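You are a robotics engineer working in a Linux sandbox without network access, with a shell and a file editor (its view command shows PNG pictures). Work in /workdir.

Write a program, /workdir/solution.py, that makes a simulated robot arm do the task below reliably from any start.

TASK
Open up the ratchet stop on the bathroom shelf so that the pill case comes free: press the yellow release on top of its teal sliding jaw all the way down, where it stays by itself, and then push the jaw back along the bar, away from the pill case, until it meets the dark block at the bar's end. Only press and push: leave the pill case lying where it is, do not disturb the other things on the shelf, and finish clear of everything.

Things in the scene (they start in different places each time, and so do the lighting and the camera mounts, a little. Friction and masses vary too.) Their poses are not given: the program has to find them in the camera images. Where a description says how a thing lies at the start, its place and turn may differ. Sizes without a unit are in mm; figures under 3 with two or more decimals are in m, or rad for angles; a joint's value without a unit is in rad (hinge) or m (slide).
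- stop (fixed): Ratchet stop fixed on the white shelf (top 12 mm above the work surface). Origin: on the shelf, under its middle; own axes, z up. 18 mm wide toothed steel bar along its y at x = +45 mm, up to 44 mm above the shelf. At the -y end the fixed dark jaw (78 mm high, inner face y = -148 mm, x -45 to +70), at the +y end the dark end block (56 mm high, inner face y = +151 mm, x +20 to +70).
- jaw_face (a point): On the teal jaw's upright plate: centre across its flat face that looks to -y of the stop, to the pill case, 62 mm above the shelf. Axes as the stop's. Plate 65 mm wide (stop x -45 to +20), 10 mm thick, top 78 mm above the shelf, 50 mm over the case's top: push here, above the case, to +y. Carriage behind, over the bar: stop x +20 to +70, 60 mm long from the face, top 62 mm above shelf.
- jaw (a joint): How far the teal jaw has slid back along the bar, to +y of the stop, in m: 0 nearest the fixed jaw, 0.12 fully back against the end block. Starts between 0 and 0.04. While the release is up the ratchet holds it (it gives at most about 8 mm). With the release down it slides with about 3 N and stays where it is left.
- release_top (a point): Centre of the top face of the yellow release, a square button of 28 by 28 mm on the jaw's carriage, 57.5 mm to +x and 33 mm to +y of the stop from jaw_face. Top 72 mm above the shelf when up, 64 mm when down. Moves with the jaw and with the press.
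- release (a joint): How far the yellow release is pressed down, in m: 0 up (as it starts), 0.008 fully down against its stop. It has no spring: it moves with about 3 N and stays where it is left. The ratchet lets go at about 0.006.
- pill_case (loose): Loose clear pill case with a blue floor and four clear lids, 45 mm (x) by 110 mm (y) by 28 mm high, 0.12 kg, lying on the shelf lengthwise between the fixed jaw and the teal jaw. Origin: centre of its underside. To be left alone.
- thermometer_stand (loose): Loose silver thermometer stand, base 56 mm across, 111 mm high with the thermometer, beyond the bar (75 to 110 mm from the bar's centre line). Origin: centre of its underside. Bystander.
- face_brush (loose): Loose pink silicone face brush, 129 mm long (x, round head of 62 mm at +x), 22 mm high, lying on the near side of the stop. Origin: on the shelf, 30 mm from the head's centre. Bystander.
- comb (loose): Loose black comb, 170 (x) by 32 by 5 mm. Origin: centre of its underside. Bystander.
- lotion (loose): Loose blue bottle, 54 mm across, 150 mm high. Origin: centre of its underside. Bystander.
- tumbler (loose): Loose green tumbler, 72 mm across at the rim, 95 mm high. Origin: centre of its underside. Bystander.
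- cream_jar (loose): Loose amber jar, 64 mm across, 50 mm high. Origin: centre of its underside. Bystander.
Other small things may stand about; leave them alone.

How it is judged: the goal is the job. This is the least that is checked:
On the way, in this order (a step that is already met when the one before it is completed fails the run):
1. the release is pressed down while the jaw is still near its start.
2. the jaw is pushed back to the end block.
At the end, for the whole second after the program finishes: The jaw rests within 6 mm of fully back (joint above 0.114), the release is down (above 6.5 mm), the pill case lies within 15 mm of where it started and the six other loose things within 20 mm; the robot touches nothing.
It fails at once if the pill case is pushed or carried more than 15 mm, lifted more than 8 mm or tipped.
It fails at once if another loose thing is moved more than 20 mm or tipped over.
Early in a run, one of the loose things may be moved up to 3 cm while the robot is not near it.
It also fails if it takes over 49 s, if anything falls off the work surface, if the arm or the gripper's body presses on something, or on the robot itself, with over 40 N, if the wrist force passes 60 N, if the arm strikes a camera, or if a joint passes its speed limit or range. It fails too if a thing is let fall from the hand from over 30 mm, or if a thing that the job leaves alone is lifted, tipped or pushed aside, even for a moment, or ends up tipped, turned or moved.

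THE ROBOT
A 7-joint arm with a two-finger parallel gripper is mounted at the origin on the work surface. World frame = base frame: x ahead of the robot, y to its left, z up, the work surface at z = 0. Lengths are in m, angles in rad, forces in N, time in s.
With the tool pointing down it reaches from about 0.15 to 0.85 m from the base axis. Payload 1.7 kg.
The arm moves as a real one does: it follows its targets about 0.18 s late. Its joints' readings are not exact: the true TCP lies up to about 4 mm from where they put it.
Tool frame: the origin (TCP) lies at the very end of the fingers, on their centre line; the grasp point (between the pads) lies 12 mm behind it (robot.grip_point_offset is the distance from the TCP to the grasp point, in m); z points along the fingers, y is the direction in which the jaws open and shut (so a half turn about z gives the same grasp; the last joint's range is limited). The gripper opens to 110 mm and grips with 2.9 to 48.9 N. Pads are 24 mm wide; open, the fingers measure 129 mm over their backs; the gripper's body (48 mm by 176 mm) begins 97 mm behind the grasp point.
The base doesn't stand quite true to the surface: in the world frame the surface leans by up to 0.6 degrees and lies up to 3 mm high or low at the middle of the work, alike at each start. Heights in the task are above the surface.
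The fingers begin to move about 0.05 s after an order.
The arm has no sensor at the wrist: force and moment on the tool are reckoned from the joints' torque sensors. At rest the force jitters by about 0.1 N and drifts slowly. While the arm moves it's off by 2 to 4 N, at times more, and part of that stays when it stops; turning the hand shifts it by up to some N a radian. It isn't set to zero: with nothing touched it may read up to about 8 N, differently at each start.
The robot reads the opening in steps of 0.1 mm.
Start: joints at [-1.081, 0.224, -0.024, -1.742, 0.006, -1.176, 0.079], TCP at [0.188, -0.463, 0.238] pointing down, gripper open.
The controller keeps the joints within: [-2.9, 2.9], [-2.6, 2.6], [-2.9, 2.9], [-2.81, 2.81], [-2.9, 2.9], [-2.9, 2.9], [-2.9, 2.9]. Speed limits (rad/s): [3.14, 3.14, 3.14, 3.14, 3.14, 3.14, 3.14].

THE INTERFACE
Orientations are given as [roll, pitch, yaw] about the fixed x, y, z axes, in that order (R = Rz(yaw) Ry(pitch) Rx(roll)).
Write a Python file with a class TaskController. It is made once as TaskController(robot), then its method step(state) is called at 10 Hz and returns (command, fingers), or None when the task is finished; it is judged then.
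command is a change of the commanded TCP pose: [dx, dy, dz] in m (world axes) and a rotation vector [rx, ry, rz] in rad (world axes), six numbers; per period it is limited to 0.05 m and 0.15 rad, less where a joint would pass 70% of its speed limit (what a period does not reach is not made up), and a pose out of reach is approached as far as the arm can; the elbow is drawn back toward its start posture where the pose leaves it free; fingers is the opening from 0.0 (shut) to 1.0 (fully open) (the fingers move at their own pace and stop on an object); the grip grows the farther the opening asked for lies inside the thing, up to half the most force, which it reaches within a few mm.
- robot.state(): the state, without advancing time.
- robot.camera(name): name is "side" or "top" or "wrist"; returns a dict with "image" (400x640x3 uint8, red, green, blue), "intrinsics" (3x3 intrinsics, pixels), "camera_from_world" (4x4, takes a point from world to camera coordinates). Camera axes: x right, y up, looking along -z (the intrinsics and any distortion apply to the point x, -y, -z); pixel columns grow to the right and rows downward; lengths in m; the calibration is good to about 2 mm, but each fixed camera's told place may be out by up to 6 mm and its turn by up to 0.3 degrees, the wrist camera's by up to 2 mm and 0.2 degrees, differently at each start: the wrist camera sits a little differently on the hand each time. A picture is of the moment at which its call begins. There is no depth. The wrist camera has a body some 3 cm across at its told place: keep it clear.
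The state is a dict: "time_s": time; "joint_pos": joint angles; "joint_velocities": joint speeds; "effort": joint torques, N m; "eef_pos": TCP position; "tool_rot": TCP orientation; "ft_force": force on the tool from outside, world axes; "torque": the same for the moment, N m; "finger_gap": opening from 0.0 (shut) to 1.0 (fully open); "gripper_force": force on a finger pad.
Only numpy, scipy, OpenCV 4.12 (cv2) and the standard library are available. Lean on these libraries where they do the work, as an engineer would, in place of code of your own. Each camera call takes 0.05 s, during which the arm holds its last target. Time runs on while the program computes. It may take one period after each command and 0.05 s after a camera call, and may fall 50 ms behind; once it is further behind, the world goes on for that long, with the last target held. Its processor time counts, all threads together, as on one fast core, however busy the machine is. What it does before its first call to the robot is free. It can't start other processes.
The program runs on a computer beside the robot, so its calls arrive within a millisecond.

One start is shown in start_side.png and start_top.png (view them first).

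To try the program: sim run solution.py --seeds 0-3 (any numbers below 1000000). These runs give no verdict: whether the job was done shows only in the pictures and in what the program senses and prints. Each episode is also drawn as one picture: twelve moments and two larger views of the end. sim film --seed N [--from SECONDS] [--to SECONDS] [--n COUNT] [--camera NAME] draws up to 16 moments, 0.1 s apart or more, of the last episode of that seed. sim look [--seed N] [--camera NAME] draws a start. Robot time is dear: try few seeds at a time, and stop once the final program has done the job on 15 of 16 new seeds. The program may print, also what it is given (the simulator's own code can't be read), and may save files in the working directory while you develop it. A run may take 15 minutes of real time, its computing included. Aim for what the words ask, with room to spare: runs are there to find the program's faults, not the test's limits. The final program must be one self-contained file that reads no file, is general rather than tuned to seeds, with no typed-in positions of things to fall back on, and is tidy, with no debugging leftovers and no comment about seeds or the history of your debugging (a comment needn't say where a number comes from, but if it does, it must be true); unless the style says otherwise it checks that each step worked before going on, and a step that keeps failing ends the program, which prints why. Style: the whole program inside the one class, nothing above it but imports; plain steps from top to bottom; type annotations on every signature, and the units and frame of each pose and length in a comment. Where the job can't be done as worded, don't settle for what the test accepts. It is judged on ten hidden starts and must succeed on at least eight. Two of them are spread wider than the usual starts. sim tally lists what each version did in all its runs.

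View /workdir/start_side.png

View /workdir/start_top.png

```bash
cd /workdir; ls -la; sim --help; sim run --help; sim look --help; sim film --help; nproc; python3 -V
```

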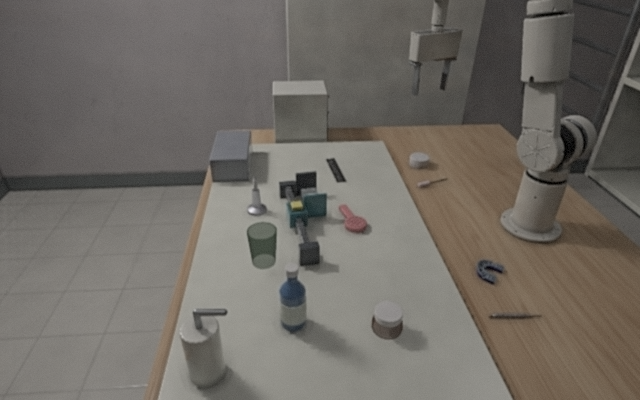

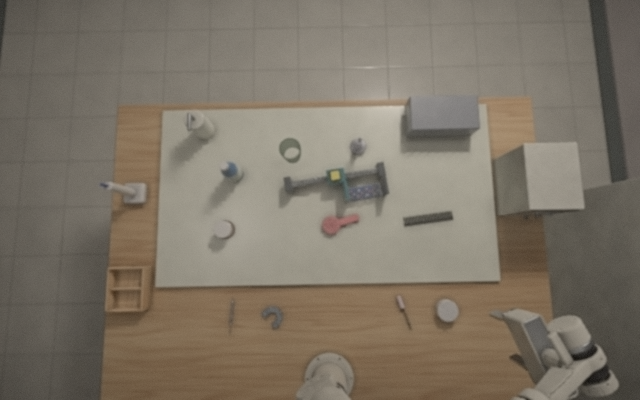

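```text
total 612
drwxr-xr-x  3 agent agent   4096 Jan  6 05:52 .
drwxr-xr-x 23 root  root    4096 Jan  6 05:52 ..
drwxr-xr-x  2 agent agent   4096 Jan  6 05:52 pics
-rw-r--r--  1 agent agent 316332 Jan  1  1970 start_side.png
-rw-r--r--  1 agent agent 292944 Jan  1  1970 start_top.png
usage: sim [-h] {run,look,film,tally} ...

positional arguments:
  {run,look,film,tally}

options:
  -h, --help            show this help message and exit
usage: sim run [-h] [--seeds SEEDS] [--film] program

positional arguments:
  program

options:
  -h, --help     show this help message and exit
  --seeds SEEDS
  --film
usage: sim look [-h] [--seed SEED] [--camera CAMERA]

options:
  -h, --help       show this help message and exit
  --seed SEED
  --camera CAMERA
usage: sim film [-h] [--seed SEED] [--from START] [--to STOP] [--n N]
                [--camera CAMERA]

options:
  -h, --help       show this help message and exit
  --seed SEED
  --from START
  --to STOP
  --n N
  --camera CAMERA
4
Python 3.13.15
```

```bash
cd /workdir; for s in 1 2 3 4 5 6; do sim look --seed $s --camera top; done; sim look --seed 1 --camera wrist; ls pics; sim tally
cat > probe.py <<'E'
import numpy as np, cv2, pickle
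class TaskController:
    def __init__(s, robot):
        s.r=robot
        np.set_printoptions(precision=4,suppress=True)
        print(robot.state()); print([a for a in dir(robot) if not a.startswith('_')])
        for n in ('side','top','wrist'):
            c=robot.camera(n); print(n,{k:v for k,v in c.items() if k!='image'}); print(np.linalg.inv(c['camera_from_world']))
    def step(s,state): return None
E
sim run probe.py --seeds 0
```

```text
picture: /workdir/pics/look_1.png
picture: /workdir/pics/look_2.png
picture: /workdir/pics/look_3.png
picture: /workdir/pics/look_4.png
picture: /workdir/pics/look_5.png
picture: /workdir/pics/look_6.png
picture: /workdir/pics/look_7.png
look_1.png
look_2.png
look_3.png
look_4.png
look_5.png
look_6.png
look_7.png
no runs yet
seed 0: ran (1.45 s)
  peaks (forces smoothed over 0.04 s; joint_speed as a share of its limit): {'wrist_N': 0.03, 'joint_speed': 0.0}
  printed:
    {'time_s': 0.0, 'joint_pos': array([-1.0813,  0.2243, -0.0238, -1.7425,  0.0058, -1.1758,  0.0792]), 'joint_velocities': array([-0.0017, -0.0008, -0.0016,  0.0005,  0.0008,  0.0019, -0.0002]), 'effort': array([ -1.2428, -19.5545,  -1.9467,  12.645 ,  -1.0816,   0.124 ,
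             0.0542]), 'eef_pos': array([ 0.1877, -0.4634,  0.2381]), 'tool_rot': array([ 3.1416,  0.0008, -1.186 ]), 'ft_force': array([ 1.8745,  1.2107, -1.8753]), 'torque': array([ 0.1964, -0.2317,  0.0466]), 'gripper_force': 0.0, 'finger_gap': 0.9994743520029002}
    ['MotionError', 'camera', 'grip_point_offset', 'state']
    side {'intrinsics': array([[433.8137,   0.    , 320.3015],
           [  0.    , 433.8137, 198.0884],
           [  0.    ,   0.    ,   1.    ]]), 'camera_from_world': array([[-0.9957,  0.0921, -0.0103,  0.5978],
           [-0.0579, -0.5323,  0.8445, -0.0454],
           [ 0.0723,  0.8415,  0.5354, -1.2276],
           [ 0.    ,  0.    ,  0.    ,  1.    ]])}
    [[-0.9957 -0.0579  0.0723  0.6814]
     [ 0.0921 -0.5323  0.8415  0.9538]
     [-0.0103  0.8445  0.5354  0.7017]
     [ 0.      0.      0.      1.    ]]
    top {'intrinsics': array([[350.39  ,   0.    , 324.7595],
           [  0.    , 350.39  , 198.6747],
           [  0.    ,   0.    ,   1.    ]]), 'camera_from_world': array([[ 0.011 , -0.9999,  0.0008, -0.0246],
           [ 0.9879,  0.011 ,  0.1547, -0.5995],
           [-0.1547, -0.0009,  0.988 , -1.147 ],
           [ 0.    ,  0.    ,  0.    ,  1.    ]])}
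    [[ 0.011   0.9879 -0.1547  0.4151]
     [-0.9999  0.011  -0.0009 -0.0191]
     [ 0.0008  0.1547  0.988   1.226 ]
     [ 0.      0.      0.      1.    ]]
    wrist {'intrinsics': array([[447.7148,   0.    , 320.9576],
           [  0.    , 447.7148, 200.8829],
           [  0.    ,   0.    ,   1.    ]]), 'camera_from_world': array([[-0.9266, -0.376 ,  0.0016, -0.0062],
           [ 0.3651, -0.9007, -0.2355, -0.4552],
           [ 0.09  , -0.2177,  0.9719, -0.5393],
           [ 0.    ,  0.    ,  0.    ,  1.    ]])}
    [[-0.9266  0.3651  0.09    0.2089]
     [-0.376  -0.9007 -0.2177 -0.5298]
     [ 0.0016 -0.2355  0.9719  0.4169]
     [ 0.      0.      0.      1.    ]]
1 run
```

```bash
cd /workdir; python3 -c "
import cv2,numpy as np
im=[cv2.imread(f'pics/look_{i}.png') for i in range(1,7)]
print(im[0].shape)
cv2.imwrite('m.png',np.vstack([np.hstack(im[i:i+2]) for i in (0,2,4)]))"
```

View /workdir/m.png

View /workdir/pics/look_7.png

```text
(400, 640, 3)
```

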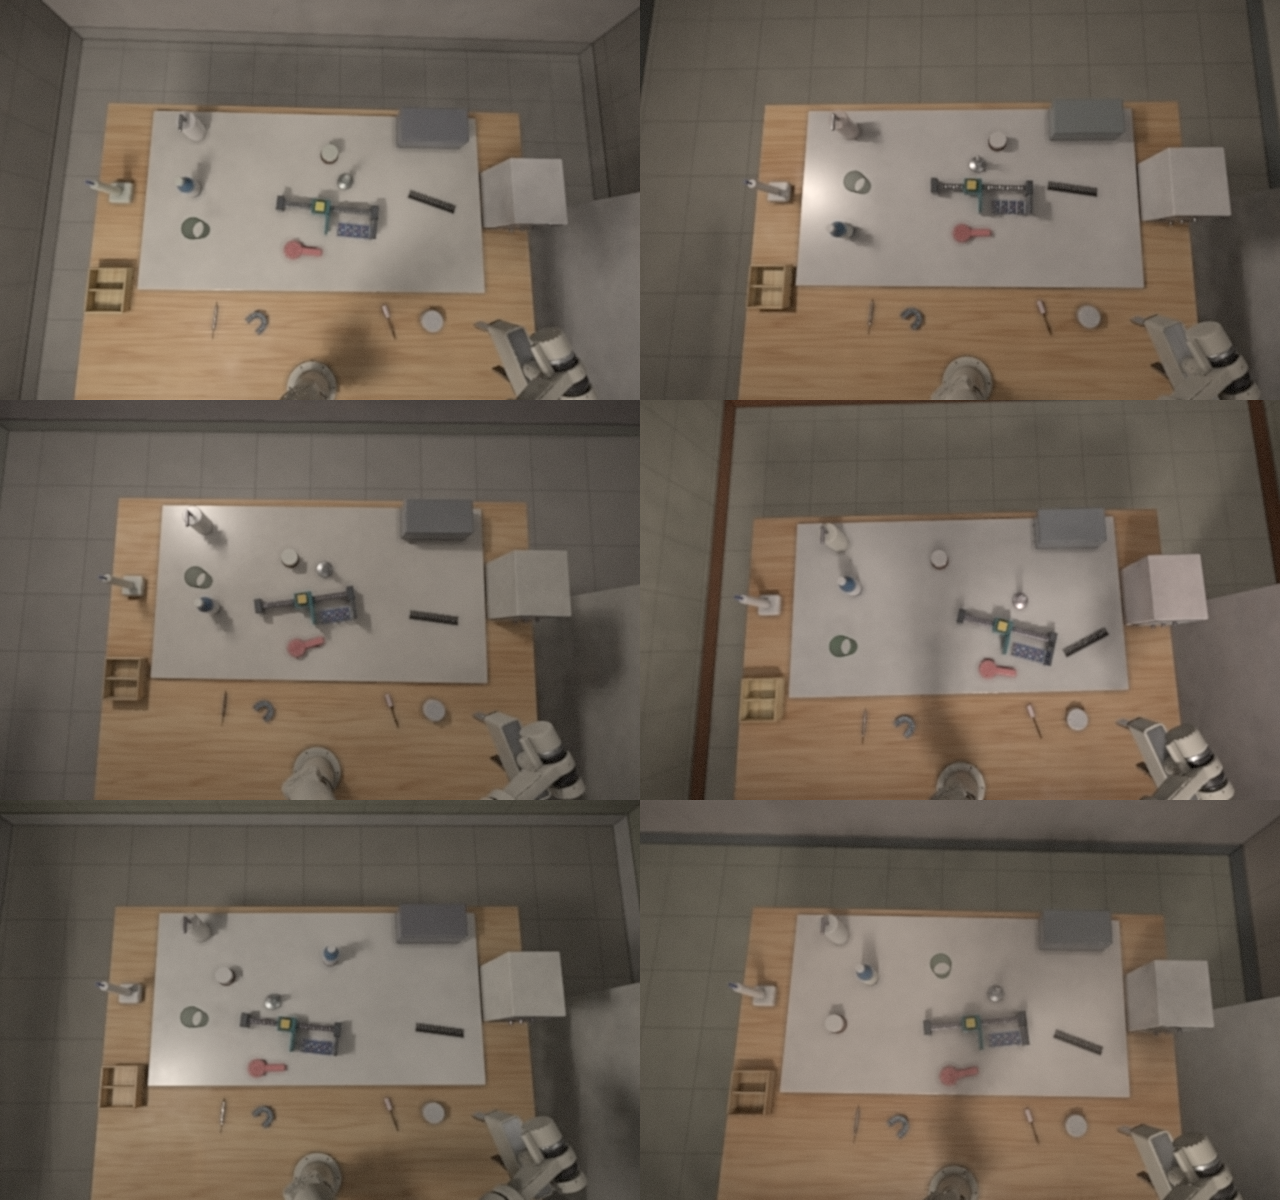

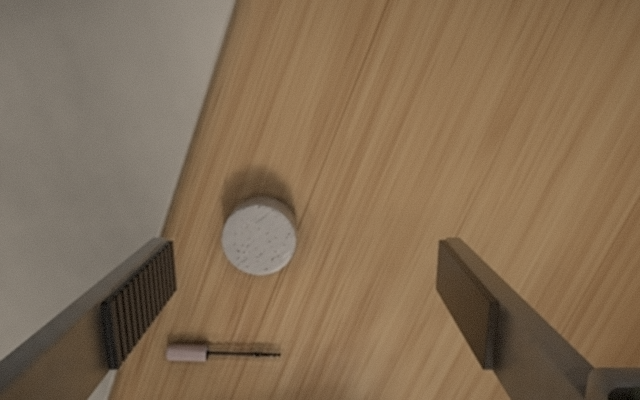

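```bash
cd /workdir; python3 -c "
import cv2,numpy as np
for i in range(1,7):
    im=cv2.imread(f'pics/look_{i}.png');h=cv2.cvtColor(im,cv2.COLOR_BGR2HSV)
    y=cv2.inRange(h,(19,100,70),(35,255,255));t=cv2.inRange(h,(70,80,25),(100,255,255))
    for nm,m in (('y',y),('t',t)):
        n,l,s,c=cv2.connectedComponentsWithStats(m)
        print(i,nm,[(int(s[k,4]),c[k].round().tolist(),np.median(h[l==k],0).tolist()) for k in range(1,n) if s[k,4]>20])
"
mkdir -p data
cat > probe.py <<'E'
import numpy as np, cv2, pickle, time
from scipy.spatial.transform import Rotation as R
class TaskController:
    def __init__(s, robot):
        s.r=robot; s.st=robot.state(); s.p=np.array(s.st['eef_pos']); s.R=R.from_euler('xyz',s.st['tool_rot']); s.g=s.run(); s.log=[]
    def step(s,state):
        s.st=state; return next(s.g,None)
    def move(s,p,yaw,T):
        p0=s.p.copy(); rv=(R.from_euler('xyz',[np.pi,0,yaw])*s.R.inv()).as_rotvec(); n=int(T*10)
        u=np.linspace(0,1,n+1); u=u*u*(3-2*u)
        for d in np.diff(u): yield np.r_[(p-p0)*d,rv*d],0.0
        s.p=np.array(p); s.R=R.from_euler('xyz',[np.pi,0,yaw])
        for i in range(6): yield np.zeros(6),0.0
        print(s.st['time_s'],(s.st['eef_pos']-s.p).round(4),s.st['tool_rot'].round(3),s.st['ft_force'].round(1),s.st['joint_pos'].round(2))
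    def snap(s,n):
        c=s.r.camera(n); c['state']=s.st; c['name']=n; s.log.append(c); return c
    def run(s):
        c=s.snap('top'); s.snap('side')
        h=cv2.cvtColor(c['image'],cv2.COLOR_RGB2HSV)
        y=cv2.inRange(h,(19,100,70),(35,255,255));t=cv2.inRange(h,(70,80,25),(100,255,255))
        n,l,st,ce=cv2.connectedComponentsWithStats(y)
        k=max(range(1,n),key=lambda k:(cv2.dilate((l==k).astype('uint8'),np.ones((9,9)))&t).sum() if st[k,4]>20 else -1)
        K=c['intrinsics'];T=np.linalg.inv(c['camera_from_world']);d=T[:3,:3]@(np.linalg.inv(K)@np.r_[ce[k],1]*[1,-1,-1])
        P=T[:3,3]+d*(0.084-T[2,3])/d[2]; print(P)
        yield from s.move(np.r_[P[0]-0.09,P[1],0.25],0,3)
        s.snap('wrist')
        yield from s.move(np.r_[P[0]-0.08,P[1],0.17],0,1)
        s.snap('wrist'); s.snap('side')
        yield from s.move(np.r_[P[0]-0.04,P[1],0.12],0,1)
        s.snap('wrist')
        yield from s.move(np.r_[P[0],P[1],0.105],0,1)
        s.snap('wrist'); s.snap('side')
        pickle.dump(s.log,open(f'data/p_{P[0]:.3f}_{P[1]:.3f}.pkl','wb'))
E
sim run probe.py --seeds 1-2; ls data
```

```text
1 y [(28, [320.0, 206.0], [25.0, 110.0, 175.5])]
1 t []
2 y [(56, [332.0, 184.0], [21.0, 110.5, 148.5])]
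2 t []
3 y [(36, [302.0, 199.0], [21.0, 108.0, 152.0])]
3 t []
4 y [(38, [362.0, 225.0], [21.0, 109.5, 180.0])]
4 t []
5 y [(38, [285.0, 223.0], [22.0, 109.5, 151.0])]
5 t []
6 y [(26, [330.0, 222.0], [22.0, 109.5, 144.0])]
6 t []
seed 1: ran (10.1 s)
  peaks (forces smoothed over 0.04 s; joint_speed as a share of its limit): {'wrist_N': 0.41, 'joint_speed': 0.14}
  printed:
    [ 0.57243566 -0.0094      0.084     ]
    3.7 [-0.0001 -0.0003  0.0004] [ 3.141e+00 -1.000e-03 -0.000e+00] [ 1.5  3.5 -0.8] [-0.16  0.14  0.26 -1.81 -0.04 -1.19  0.11]
    5.35 [-0.0003 -0.0002  0.0003] [ 3.141 -0.     0.   ] [1.9 3.  1.7] [-0.04  0.25  0.12 -1.88 -0.04 -1.01  0.1 ]
    7.05 [-0.     -0.0001  0.0005] [ 3.141e+00 -1.000e-03  0.000e+00] [ 2.7  3.5 -0.4] [ 0.01  0.39  0.06 -1.82 -0.03 -0.93  0.09]
    8.7 [-0.     -0.0003  0.0005] [ 3.141e+00 -1.000e-03  0.000e+00] [1.5 2.3 1.4] [ 0.02  0.48  0.05 -1.73 -0.03 -0.94  0.08]
seed 2: ran (10.1 s)
  peaks (forces smoothed over 0.04 s; joint_speed as a share of its limit): {'wrist_N': 0.42, 'joint_speed': 0.14}
  printed:
    [ 0.63417031 -0.01501887  0.084     ]
    3.7 [-0.0001 -0.0003  0.0004] [ 3.141e+00 -1.000e-03 -0.000e+00] [ 1.4 -0.7 -1.1] [-0.17  0.26  0.27 -1.66 -0.07 -1.23  0.12]
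    5.35 [-0.0003 -0.0001  0.0003] [ 3.141 -0.     0.   ] [ 1.4  1.  -1.3] [-0.06  0.36  0.14 -1.73 -0.06 -1.06  0.1 ]
    7.05 [-0.     -0.0001  0.0006] [ 3.141e+00 -1.000e-03  0.000e+00] [-1.   0.4 -2.5] [-0.02  0.49  0.09 -1.66 -0.05 -0.99  0.09]
    8.7 [-0.     -0.0001  0.0005] [ 3.141e+00 -1.000e-03  0.000e+00] [-0.4  0.6 -2.1] [-0.01  0.58  0.08 -1.55 -0.05 -1.01  0.08]
seed 1 drawn, picture: /workdir/pics/film_3_1.png
seed 2 drawn, picture: /workdir/pics/film_3_2.png
2 run
p_0.572_-0.009.pkl
p_0.634_-0.015.pkl
```

```bash
cd /workdir; python3 -c "
import cv2,numpy as np,pickle,glob
np.set_printoptions(precision=4,suppress=True)
from scipy.spatial.transform import Rotation as R
rows=[]
for f in sorted(glob.glob('data/p_*')):
    L=pickle.load(open(f,'rb'))
    w=[c for c in L if c['name']=='wrist']
    for c in w:
        T=np.linalg.inv(c['camera_from_world']);Rt=R.from_euler('xyz',c['state']['tool_rot']).as_matrix()
        print(Rt.T@(T[:3,3]-c['state']['eef_pos']),c['intrinsics'][:2].ravel())
    rows.append(np.vstack([c['image'][...,::-1] for c in w]))
cv2.imwrite('m.png',np.hstack(rows))"
```

View /workdir/m.png

```text
[ 0.0694  0.0052 -0.1788] [447.7148   0.     320.9576   0.     447.7148 200.8829]
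[ 0.0694  0.0052 -0.1788] [447.7148   0.     320.9576   0.     447.7148 200.8829]
[ 0.0694  0.0052 -0.1788] [447.7148   0.     320.9576   0.     447.7148 200.8829]
[ 0.0694  0.0052 -0.1788] [447.7148   0.     320.9576   0.     447.7148 200.8829]
[ 0.0694  0.0052 -0.1788] [447.7148   0.     320.9576   0.     447.7148 200.8829]
[ 0.0694  0.0052 -0.1788] [447.7148   0.     320.9576   0.     447.7148 200.8829]
[ 0.0694  0.0052 -0.1788] [447.7148   0.     320.9576   0.     447.7148 200.8829]
[ 0.0694  0.0052 -0.1788] [447.7148   0.     320.9576   0.     447.7148 200.8829]
```

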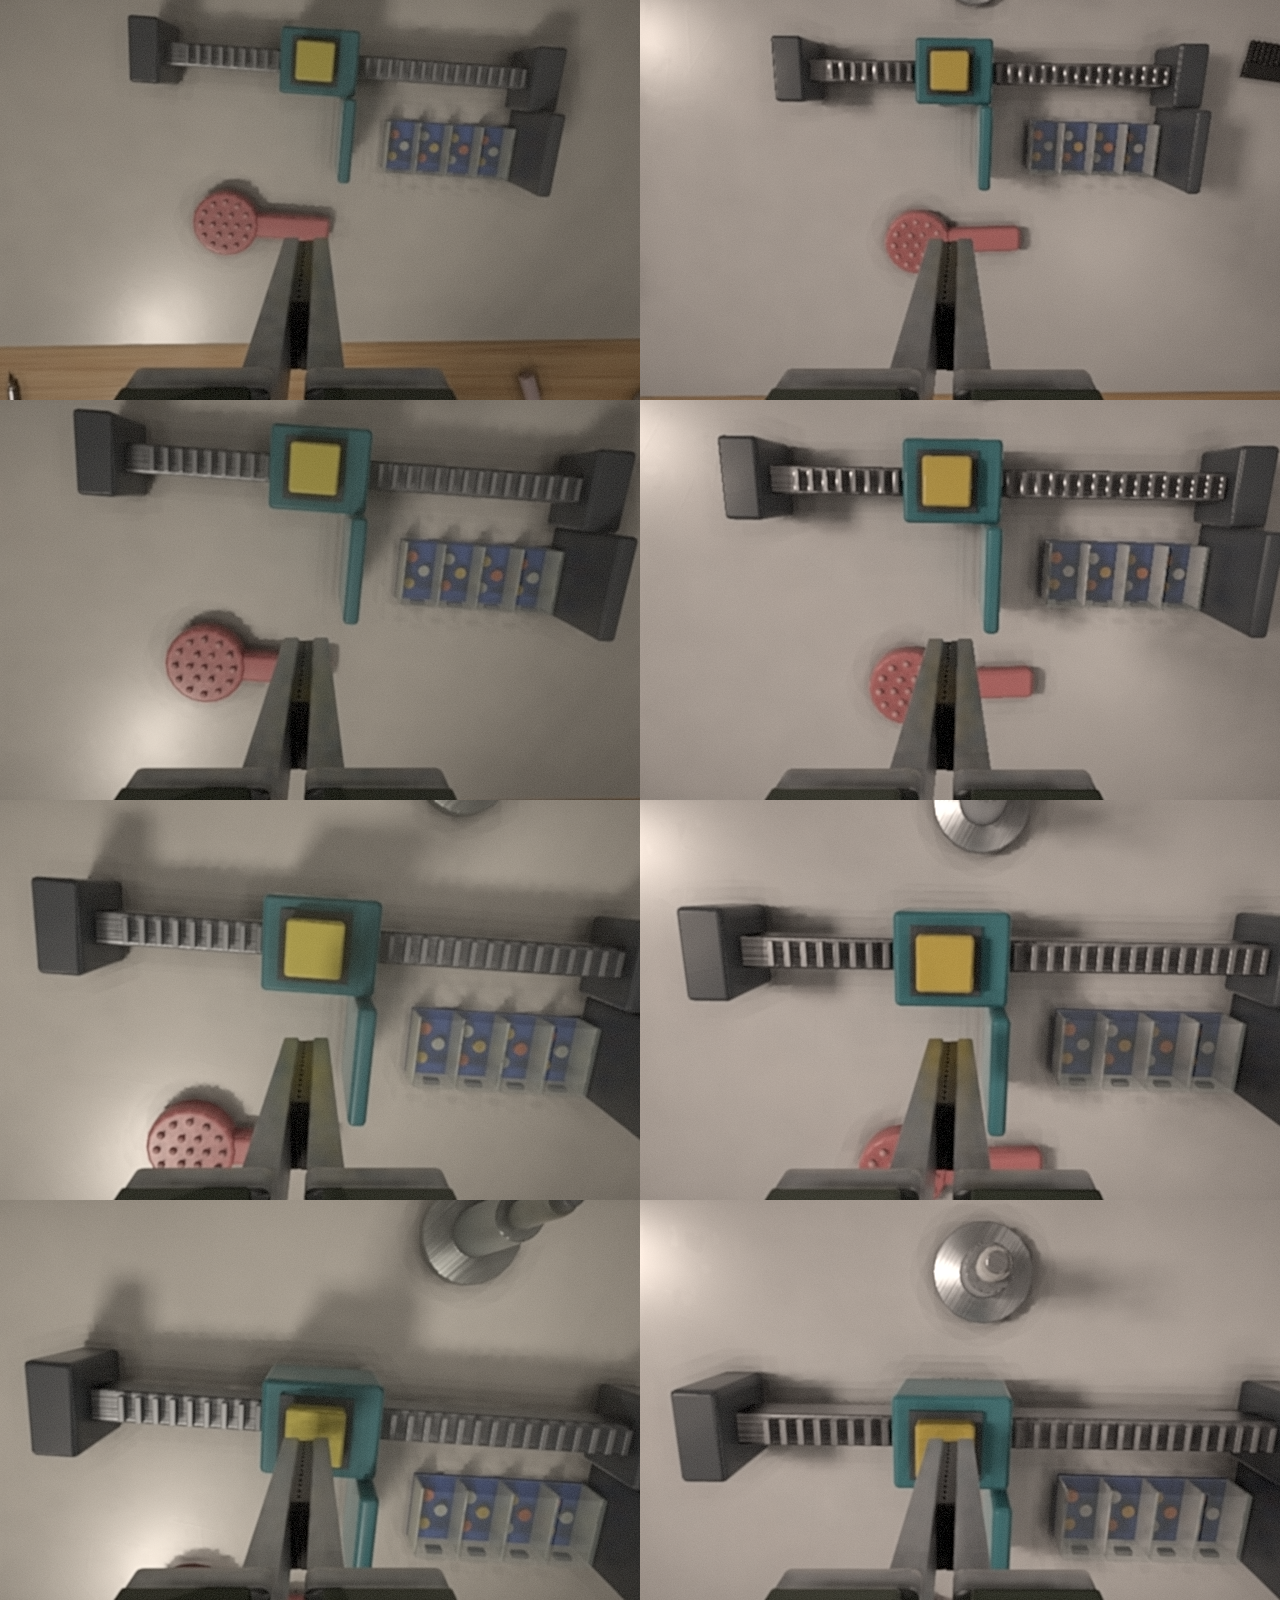

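```bash
cd /workdir; cat > an.py <<'E'
import cv2,numpy as np,pickle,glob
def rect(c,ctr,z,w,h,res):
    u,v=np.meshgrid(np.arange(w),np.arange(h))
    P=np.stack([ctr[0]-(v-h/2)*res,ctr[1]-(u-w/2)*res,np.full(u.shape,z),np.ones(u.shape)],-1)
    q=(P@c['camera_from_world'].T)[...,:3]*[1,-1,-1]@c['intrinsics'].T
    return cv2.remap(c['image'],(q[...,0]/q[...,2]).astype('f4'),(q[...,1]/q[...,2]).astype('f4'),cv2.INTER_LINEAR)
rows=[]
for f in sorted(glob.glob('data/p_*')):
    L=pickle.load(open(f,'rb')); ctr=[float(x) for x in f[7:-4].split('_')]
    w=[c for c in L if c['name']=='wrist']
    for c in (L[0],w[1],w[2]):
        im=rect(c,ctr,0.068,700,250,0.0005); lab=cv2.cvtColor(im,cv2.COLOR_RGB2HSV)
        a=im.astype(float); s=a.sum(2)+30
        t=(a[...,1]-a[...,0])/s; y=(np.minimum(a[...,0],a[...,1])-a[...,2])/s
        rows.append(np.hstack([im[...,::-1],np.dstack([np.clip(t*1500,0,255),np.clip(y*1200,0,255),lab[...,1]*0]).astype('u1')]))
        print(t.max(),y.max(),np.median(t),np.median(y))
cv2.imwrite('m.png',np.vstack(rows))
E
python3 an.py
```

View /workdir/m.png

```text
0.08365019011406843 0.15217391304347827 -0.015414258188824663 0.020454545454545454
0.10683760683760683 0.19428571428571428 -0.015873015873015872 0.024943310657596373
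0.10810810810810811 0.1878453038674033 -0.01694915254237288 0.02511415525114155
0.085 0.14728682170542637 -0.019464720194647202 0.0166270783847981
0.15976331360946747 0.19166666666666668 -0.02142857142857143 0.017130620985010708
0.1746987951807229 0.1925925925925926 -0.021778584392014518 0.017391304347826087
```

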